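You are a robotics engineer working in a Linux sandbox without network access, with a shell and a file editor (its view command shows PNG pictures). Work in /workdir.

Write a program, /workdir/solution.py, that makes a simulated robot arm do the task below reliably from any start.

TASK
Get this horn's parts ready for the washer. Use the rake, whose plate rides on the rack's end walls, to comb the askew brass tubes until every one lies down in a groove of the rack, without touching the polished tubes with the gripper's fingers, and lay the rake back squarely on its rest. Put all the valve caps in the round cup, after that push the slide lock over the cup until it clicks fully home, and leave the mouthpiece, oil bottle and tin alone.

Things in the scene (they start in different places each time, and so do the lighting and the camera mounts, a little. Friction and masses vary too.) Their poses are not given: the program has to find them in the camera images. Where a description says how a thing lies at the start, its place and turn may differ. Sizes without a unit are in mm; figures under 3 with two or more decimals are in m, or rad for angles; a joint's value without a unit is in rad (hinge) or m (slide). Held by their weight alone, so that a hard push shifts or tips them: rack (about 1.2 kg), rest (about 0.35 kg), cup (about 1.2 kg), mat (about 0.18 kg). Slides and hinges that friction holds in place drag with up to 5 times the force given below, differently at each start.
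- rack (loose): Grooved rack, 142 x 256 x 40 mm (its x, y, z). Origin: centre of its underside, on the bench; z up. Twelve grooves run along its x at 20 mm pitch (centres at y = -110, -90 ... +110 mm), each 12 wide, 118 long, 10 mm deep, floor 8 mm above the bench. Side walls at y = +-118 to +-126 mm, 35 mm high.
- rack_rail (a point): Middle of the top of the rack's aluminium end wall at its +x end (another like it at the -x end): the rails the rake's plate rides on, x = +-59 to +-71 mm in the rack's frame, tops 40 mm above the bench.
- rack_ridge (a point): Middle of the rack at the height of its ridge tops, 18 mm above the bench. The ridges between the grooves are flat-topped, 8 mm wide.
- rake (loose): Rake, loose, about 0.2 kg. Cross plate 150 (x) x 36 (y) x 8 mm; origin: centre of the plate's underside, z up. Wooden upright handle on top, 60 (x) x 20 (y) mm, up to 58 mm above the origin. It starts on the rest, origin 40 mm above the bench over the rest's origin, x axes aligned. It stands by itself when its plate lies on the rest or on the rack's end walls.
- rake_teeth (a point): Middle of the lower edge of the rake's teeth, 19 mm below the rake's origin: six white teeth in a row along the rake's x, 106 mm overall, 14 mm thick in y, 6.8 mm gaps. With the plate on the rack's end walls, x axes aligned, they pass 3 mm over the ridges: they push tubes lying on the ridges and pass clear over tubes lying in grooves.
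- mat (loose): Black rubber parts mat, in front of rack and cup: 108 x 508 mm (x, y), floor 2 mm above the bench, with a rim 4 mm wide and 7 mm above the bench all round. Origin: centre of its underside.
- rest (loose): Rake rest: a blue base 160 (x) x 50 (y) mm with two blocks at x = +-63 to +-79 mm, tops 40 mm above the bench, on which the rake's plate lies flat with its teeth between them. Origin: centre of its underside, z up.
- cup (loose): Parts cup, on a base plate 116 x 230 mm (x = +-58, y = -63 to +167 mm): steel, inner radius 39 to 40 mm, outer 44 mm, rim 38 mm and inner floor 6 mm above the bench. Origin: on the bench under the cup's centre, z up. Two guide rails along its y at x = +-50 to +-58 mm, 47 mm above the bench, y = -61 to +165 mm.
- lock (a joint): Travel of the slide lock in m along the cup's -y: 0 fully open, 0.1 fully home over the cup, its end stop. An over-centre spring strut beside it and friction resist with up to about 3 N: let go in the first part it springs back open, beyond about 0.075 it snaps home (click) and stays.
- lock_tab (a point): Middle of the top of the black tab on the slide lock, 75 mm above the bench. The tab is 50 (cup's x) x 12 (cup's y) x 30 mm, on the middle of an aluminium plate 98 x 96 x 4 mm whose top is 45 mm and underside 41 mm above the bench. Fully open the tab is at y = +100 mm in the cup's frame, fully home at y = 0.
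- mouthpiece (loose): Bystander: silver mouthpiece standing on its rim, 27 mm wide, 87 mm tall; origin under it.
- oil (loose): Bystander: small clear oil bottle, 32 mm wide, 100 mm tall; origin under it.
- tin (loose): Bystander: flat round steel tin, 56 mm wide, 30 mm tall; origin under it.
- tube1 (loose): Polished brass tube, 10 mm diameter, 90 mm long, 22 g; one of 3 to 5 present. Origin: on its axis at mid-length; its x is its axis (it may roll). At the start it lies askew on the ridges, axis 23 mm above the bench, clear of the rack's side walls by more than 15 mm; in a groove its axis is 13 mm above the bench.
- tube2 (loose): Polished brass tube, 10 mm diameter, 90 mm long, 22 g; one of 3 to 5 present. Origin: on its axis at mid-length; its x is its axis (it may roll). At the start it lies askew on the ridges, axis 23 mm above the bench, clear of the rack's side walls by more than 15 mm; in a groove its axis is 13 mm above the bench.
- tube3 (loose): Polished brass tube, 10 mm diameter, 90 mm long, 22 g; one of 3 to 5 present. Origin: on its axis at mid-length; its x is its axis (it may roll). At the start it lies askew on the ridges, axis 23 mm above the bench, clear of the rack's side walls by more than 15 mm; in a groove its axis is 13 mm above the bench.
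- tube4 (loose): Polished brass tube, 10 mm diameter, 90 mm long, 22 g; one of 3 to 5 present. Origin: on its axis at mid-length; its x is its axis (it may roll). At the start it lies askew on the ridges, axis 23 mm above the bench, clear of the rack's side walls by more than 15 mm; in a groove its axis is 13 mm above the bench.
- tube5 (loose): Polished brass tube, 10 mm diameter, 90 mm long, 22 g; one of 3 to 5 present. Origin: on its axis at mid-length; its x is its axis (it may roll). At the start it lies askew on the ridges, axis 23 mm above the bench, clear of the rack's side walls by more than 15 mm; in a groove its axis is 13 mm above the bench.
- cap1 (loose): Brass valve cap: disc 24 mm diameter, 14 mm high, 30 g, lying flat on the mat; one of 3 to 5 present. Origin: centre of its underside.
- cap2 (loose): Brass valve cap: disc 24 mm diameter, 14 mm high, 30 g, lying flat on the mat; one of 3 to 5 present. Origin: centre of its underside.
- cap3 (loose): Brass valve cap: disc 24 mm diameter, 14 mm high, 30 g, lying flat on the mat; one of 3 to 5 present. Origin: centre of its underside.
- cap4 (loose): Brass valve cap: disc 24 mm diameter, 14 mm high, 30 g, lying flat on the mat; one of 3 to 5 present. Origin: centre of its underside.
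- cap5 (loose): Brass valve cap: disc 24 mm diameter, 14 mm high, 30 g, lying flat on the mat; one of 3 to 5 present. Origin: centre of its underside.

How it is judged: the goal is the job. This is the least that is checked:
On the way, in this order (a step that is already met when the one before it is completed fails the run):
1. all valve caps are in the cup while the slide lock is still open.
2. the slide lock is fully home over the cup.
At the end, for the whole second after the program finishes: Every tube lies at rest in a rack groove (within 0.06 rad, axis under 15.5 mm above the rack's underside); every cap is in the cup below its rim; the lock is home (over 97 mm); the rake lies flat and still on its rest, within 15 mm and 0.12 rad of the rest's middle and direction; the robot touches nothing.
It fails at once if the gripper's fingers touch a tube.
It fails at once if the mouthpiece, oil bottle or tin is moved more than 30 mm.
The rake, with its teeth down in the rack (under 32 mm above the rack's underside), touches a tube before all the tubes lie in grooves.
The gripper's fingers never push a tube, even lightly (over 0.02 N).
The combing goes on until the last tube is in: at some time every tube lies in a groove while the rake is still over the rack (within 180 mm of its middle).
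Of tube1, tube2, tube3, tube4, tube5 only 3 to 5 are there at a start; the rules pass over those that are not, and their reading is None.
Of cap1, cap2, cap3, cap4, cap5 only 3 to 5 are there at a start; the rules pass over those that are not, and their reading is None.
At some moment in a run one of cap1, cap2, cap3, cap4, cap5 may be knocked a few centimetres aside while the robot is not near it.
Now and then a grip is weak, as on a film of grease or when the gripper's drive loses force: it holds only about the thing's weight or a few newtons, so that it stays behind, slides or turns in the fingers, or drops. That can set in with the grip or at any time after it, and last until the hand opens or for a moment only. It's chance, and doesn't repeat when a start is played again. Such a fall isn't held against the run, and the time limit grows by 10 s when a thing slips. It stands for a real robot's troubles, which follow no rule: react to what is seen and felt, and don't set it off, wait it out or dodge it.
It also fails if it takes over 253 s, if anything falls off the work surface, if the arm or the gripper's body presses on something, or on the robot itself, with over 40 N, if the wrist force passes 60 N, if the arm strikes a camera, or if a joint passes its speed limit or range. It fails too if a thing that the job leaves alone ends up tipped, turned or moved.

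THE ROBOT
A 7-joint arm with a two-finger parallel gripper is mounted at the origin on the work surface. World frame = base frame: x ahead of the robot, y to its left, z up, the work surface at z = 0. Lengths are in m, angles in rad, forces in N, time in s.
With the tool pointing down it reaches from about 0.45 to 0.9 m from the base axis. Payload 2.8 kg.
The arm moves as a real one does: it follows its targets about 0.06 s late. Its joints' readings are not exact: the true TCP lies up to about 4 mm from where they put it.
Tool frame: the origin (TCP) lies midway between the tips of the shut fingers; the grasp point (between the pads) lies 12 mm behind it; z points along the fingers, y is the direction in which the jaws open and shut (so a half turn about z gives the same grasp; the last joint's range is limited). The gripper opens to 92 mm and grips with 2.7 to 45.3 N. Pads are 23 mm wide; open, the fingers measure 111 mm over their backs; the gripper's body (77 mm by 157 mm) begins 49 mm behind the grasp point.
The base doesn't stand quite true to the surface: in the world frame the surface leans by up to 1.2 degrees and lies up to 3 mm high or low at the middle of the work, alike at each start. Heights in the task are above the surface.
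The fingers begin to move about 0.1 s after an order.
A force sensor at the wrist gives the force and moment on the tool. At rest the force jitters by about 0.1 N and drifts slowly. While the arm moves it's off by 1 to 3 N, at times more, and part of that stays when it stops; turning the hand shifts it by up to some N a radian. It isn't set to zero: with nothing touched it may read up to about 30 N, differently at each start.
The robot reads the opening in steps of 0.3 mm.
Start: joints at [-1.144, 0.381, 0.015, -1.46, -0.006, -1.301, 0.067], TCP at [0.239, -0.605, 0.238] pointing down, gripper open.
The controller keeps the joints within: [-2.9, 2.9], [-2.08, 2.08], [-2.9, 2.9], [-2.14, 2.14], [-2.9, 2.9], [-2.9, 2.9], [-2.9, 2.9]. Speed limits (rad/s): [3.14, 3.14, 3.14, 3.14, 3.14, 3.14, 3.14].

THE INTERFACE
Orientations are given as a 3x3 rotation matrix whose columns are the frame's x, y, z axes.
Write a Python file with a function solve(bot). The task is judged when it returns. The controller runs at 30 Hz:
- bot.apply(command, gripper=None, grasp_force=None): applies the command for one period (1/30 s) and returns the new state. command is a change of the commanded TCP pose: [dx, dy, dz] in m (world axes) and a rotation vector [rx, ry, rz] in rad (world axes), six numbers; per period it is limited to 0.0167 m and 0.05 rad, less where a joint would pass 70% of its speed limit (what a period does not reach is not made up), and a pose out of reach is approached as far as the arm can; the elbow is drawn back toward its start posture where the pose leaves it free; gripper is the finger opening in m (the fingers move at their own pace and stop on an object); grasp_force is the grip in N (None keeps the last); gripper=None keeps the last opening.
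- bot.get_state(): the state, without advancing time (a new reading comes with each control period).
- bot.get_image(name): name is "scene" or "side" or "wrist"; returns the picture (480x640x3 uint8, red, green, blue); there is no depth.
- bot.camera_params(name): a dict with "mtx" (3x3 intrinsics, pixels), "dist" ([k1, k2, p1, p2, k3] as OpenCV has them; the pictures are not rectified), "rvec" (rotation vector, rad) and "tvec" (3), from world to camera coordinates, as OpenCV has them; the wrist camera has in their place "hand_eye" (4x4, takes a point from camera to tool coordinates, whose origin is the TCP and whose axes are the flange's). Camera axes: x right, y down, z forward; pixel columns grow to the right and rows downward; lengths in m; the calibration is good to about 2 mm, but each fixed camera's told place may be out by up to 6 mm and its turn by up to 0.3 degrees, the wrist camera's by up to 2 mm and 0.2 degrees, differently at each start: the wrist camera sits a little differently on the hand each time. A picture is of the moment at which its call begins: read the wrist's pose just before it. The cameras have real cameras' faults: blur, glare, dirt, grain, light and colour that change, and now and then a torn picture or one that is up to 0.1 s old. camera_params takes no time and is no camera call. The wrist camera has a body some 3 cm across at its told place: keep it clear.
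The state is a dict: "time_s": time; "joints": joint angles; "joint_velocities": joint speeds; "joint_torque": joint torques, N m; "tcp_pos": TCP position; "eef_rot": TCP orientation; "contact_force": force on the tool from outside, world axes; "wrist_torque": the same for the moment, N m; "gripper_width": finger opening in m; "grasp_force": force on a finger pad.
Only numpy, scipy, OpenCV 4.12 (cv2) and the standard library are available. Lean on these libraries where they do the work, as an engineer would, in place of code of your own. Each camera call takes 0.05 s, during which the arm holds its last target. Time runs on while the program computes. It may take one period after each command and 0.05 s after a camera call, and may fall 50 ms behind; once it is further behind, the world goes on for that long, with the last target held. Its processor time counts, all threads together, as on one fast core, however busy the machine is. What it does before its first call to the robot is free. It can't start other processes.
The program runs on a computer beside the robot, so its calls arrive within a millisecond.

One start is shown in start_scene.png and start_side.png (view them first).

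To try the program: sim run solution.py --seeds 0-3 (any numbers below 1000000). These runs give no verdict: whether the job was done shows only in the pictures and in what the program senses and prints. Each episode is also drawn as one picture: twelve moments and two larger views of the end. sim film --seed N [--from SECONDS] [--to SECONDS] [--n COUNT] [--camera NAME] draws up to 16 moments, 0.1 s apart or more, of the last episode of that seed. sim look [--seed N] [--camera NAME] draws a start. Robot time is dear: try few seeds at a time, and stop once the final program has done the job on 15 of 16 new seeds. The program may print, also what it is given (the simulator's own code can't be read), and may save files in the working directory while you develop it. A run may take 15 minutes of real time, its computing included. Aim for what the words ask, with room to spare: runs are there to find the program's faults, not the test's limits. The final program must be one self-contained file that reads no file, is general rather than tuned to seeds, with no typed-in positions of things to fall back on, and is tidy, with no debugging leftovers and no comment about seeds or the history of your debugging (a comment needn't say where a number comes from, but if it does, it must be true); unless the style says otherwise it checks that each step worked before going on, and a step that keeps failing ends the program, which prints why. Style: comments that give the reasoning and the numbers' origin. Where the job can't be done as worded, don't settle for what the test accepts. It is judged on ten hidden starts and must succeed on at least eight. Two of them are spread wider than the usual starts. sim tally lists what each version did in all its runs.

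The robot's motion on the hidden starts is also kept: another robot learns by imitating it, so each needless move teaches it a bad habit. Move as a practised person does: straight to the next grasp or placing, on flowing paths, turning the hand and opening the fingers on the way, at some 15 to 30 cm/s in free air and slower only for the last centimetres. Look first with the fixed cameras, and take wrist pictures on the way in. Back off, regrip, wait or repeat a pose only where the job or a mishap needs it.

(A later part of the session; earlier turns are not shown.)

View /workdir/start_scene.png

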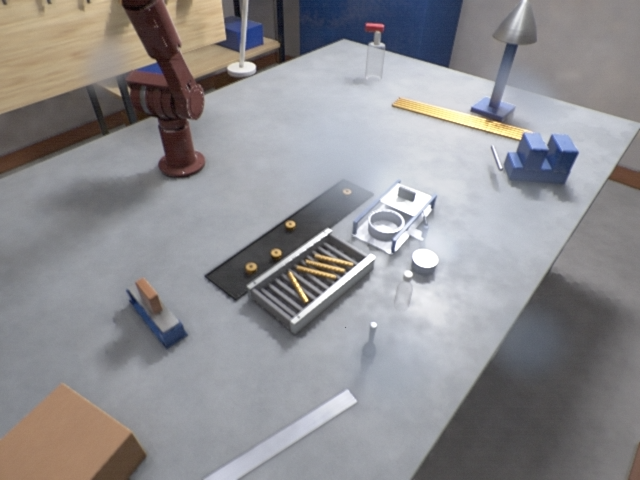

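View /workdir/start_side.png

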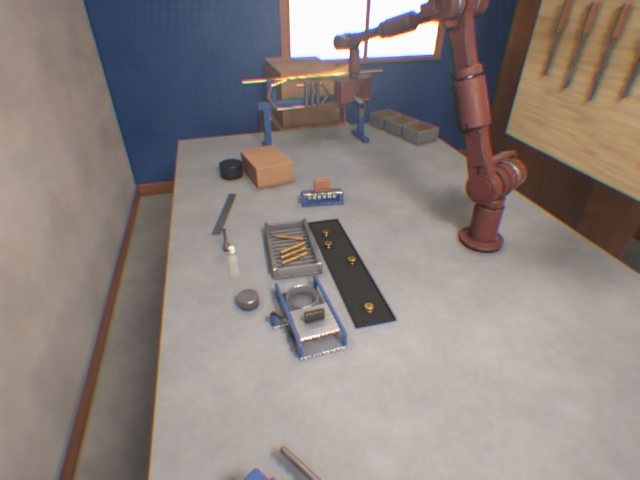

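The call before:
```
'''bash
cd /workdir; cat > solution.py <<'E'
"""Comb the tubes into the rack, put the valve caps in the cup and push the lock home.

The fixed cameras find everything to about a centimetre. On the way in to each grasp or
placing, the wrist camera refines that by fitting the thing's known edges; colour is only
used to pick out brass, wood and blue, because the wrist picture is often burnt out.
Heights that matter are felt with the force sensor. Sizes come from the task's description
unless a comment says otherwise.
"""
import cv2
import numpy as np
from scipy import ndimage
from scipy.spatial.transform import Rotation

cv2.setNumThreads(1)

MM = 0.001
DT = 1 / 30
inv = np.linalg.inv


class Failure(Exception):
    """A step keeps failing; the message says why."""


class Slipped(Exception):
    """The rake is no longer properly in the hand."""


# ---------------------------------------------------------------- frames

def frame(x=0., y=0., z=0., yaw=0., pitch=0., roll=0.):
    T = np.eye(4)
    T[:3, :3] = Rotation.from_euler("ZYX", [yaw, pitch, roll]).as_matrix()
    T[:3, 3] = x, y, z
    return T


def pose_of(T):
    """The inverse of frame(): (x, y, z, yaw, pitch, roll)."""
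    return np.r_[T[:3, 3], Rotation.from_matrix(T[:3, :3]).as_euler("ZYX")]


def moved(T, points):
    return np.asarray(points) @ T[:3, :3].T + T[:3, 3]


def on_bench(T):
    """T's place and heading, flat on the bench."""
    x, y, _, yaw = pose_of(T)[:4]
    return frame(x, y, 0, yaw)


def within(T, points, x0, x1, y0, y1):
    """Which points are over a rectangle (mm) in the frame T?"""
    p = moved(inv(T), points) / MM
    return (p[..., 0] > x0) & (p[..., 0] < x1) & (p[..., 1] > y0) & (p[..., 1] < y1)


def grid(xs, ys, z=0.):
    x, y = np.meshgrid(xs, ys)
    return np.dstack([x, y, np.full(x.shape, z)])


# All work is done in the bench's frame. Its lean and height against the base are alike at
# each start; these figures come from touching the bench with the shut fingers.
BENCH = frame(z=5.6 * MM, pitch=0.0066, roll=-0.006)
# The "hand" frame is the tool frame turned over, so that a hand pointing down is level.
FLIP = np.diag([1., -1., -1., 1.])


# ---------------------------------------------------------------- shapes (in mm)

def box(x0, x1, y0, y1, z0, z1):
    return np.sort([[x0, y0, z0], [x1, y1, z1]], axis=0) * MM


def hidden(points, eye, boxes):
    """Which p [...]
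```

View /workdir/m.png

```text
0.53 [608.   98.7 -41.5] [ 492.1 -377.8 -165.8] [ 609.6 -122.6   60.5] [-7.9  2.3] 8 [-44.5  12.5  68. ] [[108.0, -108.0]]
0.46 [608.3  97.9 -38.1] [ 492.1 -377.8 -165.8] [ 609.4 -122.6   58.7] [-8.1  2.3] 8 [-44.5  12.5  68. ] [[108.0, -108.0]]
0.37 [596.3 105.8  44.8] [ 409.  -370.4 -239.2] [ 581.9 -132.6 -113.9] [3.9 4.4] 11 [-73.   36.5  69.5] [[108.0, -108.0]]
0.36 [596.1 105.9  44.8] [ 409.  -370.4 -239.2] [ 581.9 -132.6 -113.9] [4.  4.3] 11 [-73.   36.5  69.5] [[108.0, -108.0]]
0.42 [614.6 195.8 -33.1] [ 543.2 -314.3 -293.7] [632.7 -36.7 -62.3] [-2.2  4. ] 9 [-76.  -46.   36.5] [[-108.0, 108.0]]
0.40 [614.6 196.1 -33.1] [ 543.2 -314.3 -293.7] [632.7 -36.7 -62.3] [-2.1  4. ] 9 [-76.  -46.   36.5] [[-108.0, 108.0]]
0.33 [ 639.2  198.2 -115.1] [ 436.6 -327.   -69.6] [ 625.7  -48.3 -106.8] [-3.8  8.7] 6 [-46.    8.   69.5] [[108.0, -108.0]]
0.33 [ 639.3  198.4 -111.7] [ 436.9 -327.2  -69.6] [ 625.7  -48.3 -106.8] [-3.8  8.8] 6 [-44.5   8.   69.5] [[108.0, -108.0]]
0.36 [594.2 267.  -41.5] [ 621.  -259.7 -232.9] [ 606.4   15.7 -103.2] [4.3 4.3] 15 [-40.   11.   38.   51.5  66.5] [[108.0, -108.0]]
0.35 [594.2 266.7 -41.5] [ 620.6 -259.7 -231.7] [ 606.4   15.7 -103.2] [4.3 4. ] 14 [-40.   11.   36.5  51.5  66.5] [[108.0, -108.0]]
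0.36 [614.6 271.7 -25.1] [ 410.8 -243.9 -265.8] [618.6  45.2 -78.3] [-3.3  7.2] 7 [-68.5 -40.   14.   30.5  45.5] [[-108.0, -35.0], [91.0, -108.0]]
0.39 [614.6 271.7 -25.1] [ 410.6 -243.7 -264.6] [618.6  45.2 -74.8] [-3.1  7.2] 7 [-68.5 -40.   14.   30.5  45.5] [[-108.0, -35.0], [91.0, -108.0]]
0.50 [ 595.1  248.7 -105. ] [ 416.1 -281.6  -54.4] [611.9 -16.9 -39.2] [-2.8  3.8] 11 [-76.    8.   36.5  59.   75.5] [[108.0, -108.0]]
0.50 [ 594.8  248.8 -108.4] [ 416.4 -281.6  -59.5] [611.8 -16.9 -39.2] [-2.8  3.8] 12 [-76.    8.   36.5  59.   75.5] [[108.0, -108.0]]
0.50 [639.7 187.1   3.3] [ 502.2 -306.9  -87.3] [ 639.8  -46.4 -106.8] [5.2 3.8] 8 [-73.    8.   23.   36.5  51.5] [[94.0, -108.0]]
0.50 [639.7 187.1   3.3] [ 502.2 -306.9  -87.3] [ 639.3  -46.4 -109.2] [5.2 3.8] 9 [-73.    8.   23.   36.5  51.5] [[94.0, -108.0]]
0.50 [628.1 211.9  69.9] [ 486.7 -413.1 -236.7] [619.2 -42.2  23.1] [-0.1  6.2] 6 [-74.5 -46.    9.5  38.   65. ] [[-108.0, -35.0], [108.0, -108.0]]
0.49 [628.1 212.2  69.9] [ 486.7 -413.1 -236.7] [619.2 -42.2  23.1] [-0.1  6.2] 5 [-74.5 -46.    9.5  38.   65. ] [[-108.0, -35.0], [108.0, -108.0]]
0.49 [615.2 166.   21.7] [ 497.3 -337.4 -272.2] [610.  -89.8 -97.9] [5.2 8.6] 6 [-73.  -47.5  36.5  51.5  66.5] [[-108.0, -35.0], [108.0, -108.0]]
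0.48 [615.2 166.   21.7] [ 497.3 -337.4 -272.2] [610.  -89.8 -97.9] [5.2 8.6] 6 [-73.  -47.5  36.5  51.5  66.5] [[-108.0, -35.0], [108.0, -108.0]]
0.43 [610.6 206.   36.4] [ 467.2 -362.7 -159.5] [621.4 -53.3 -32. ] [-0.8  6.7] 5 [-79.  -50.5   8.   38.   66.5] [[-108.0, -35.0], [108.0, -108.0]]
0.35 [610.6 206.   36.4] [ 467.3 -362.9 -157. ] [621.8 -53.3 -35.6] [-0.8  6.9] 5 [-77.5 -50.5   8.   38.   68. ] [[-108.0, -35.0], [108.0, -108.0]]
0.38 [563.2 266.3 -41.8] [ 398.2 -248.4 -143.1] [566.6  27.4 113.9] [-1.7  5.9] 5 [-77.5 -47.5  11.   42.5  63.5] [[-108.0, -35.0], [108.0, -108.0]]
0.36 [563.2 266.3 -41.8] [ 398.2 -248.4 -143.1] [566.4  27.3 113.9] [-1.7  5.9] 4 [-77.5 -47.5  11.   42.5  63.5] [[-108.0, -35.0], [108.0, -108.0]]
0.36 [631.7 122.2  -3.3] [ 480.9 -367.9   19. ] [ 639.4 -111.3  -67.6] [1.  3.4] 6 [-71.5 -49.   41.   68. ] [[-108.0, -35.0], [108.0, -108.0]]
0.35 [631.7 122.2  -3.3] [ 480.9 -367.9   19. ] [ 639.4 -111.3  -67.6] [1.  3.4] 5 [-71.5 -49.   41.   68. ] [[-108.0, -35.0], [108.0, -108.0]]
0.35 [635.9 202.6  49.8] [ 443.6 -348.7 -269.7] [644.  -43.5 -49.8] [-0.2  6.7] 7 [-50.5  33.5  48.5  63.5  78.5] [[108.0, -108.0]]
0.34 [635.9 202.6  49.8] [ 443.2 -348.6 -267.1] [643.7 -43.1 -49.8] [-0.2  6.9] 7 [-50.5  33.5  48.5  63.5  78.5] [[108.0, -108.0]]
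0.38 [618.6 180.7 -13.4] [ 472.  -398.7  -16.5] [624.1 -76.   86.1] [2.9 2.5] 8 [-43.   11.   69.5] [[108.0, -108.0]]
0.34 [618.7 180.2 -11.7] [ 472.  -398.7  -19. ] [623.7 -75.7  87.9] [2.8 2.6] 7 [-43.    8.   69.5] [[108.0, -108.0]]
0.34 [572.5 315.5  69.9] [ 576.9 -311.3   31.7] [582.3  63.2 -44.5] [-1.1  1.3] 6 [-71.5  12.5  27.5  69.5  84.5] [[-108.0, 108.0]]
0.34 [572.3 315.5  68.2] [ 577.1 -311.4   29.1] [582.3  63.2 -40.9] [-1.1  1.3] 6 [-71.5  12.5  27.5  69.5  84.5] [[-108.0, 108.0]]
0.33 [615.3 263.6  53.2] [ 401.6 -400.9 -167.1] [ 618.2   16.3 -112.1] [-2.9  7.6] 10 [-74.5 -43.   42.5  57.5] [[-108.0, -35.0], [100.0, -108.0]]
0.32 [615.3 263.6  53.2] [ 401.6 -400.9 -167.1] [ 618.2   16.3 -112.1] [-2.9  7.6] 10 [-74.5 -43.   42.5  57.5] [[-108.0, -35.0], [100.0, -108.0]]
0.36 [632.  228.8  45.2] [ 489.3 -324.3   57. ] [652.6 -31.1  68.3] [4.6 8.5] 7 [-77.5   9.5  65.   80. ] [[108.0, -108.0]]
0.33 [632.2 228.3  46.8] [ 489.  -324.4   59.5] [653.  -31.1  68.3] [4.6 8.5] 7 [-77.5   9.5  65.   80. ] [[108.0, -108.0]]
0.33 [592.7 113.   63.2] [ 454.6 -345.9   21.5] [ 601.2 -146.   -92.6] [-2.2  6.6] 6 [-74.5 -46.   11.   66.5] [[-108.0, 108.0]]
0.35 [592.7 113.   63.2] [ 454.7 -346.    24. ] [ 601.2 -146.   -92.6] [-2.2  6.6] 6 [-74.5 -46.   11.   66.5] [[-108.0, 108.0]]
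0.35 [649.8 118.7  56.5] [ 585.6 -376.4   82.3] [ 645.7 -115.4   -3.6] [0.7 5.1] 9 [-43.   12.5  35. ] [[78.0, -108.0]]
0.33 [649.8 118.7  56.5] [ 585.6 -376.4   82.3] [ 645.7 -115.7    0. ] [0.7 5.1] 9 [-43.   12.5  36.5] [[80.0, -108.0]]
```

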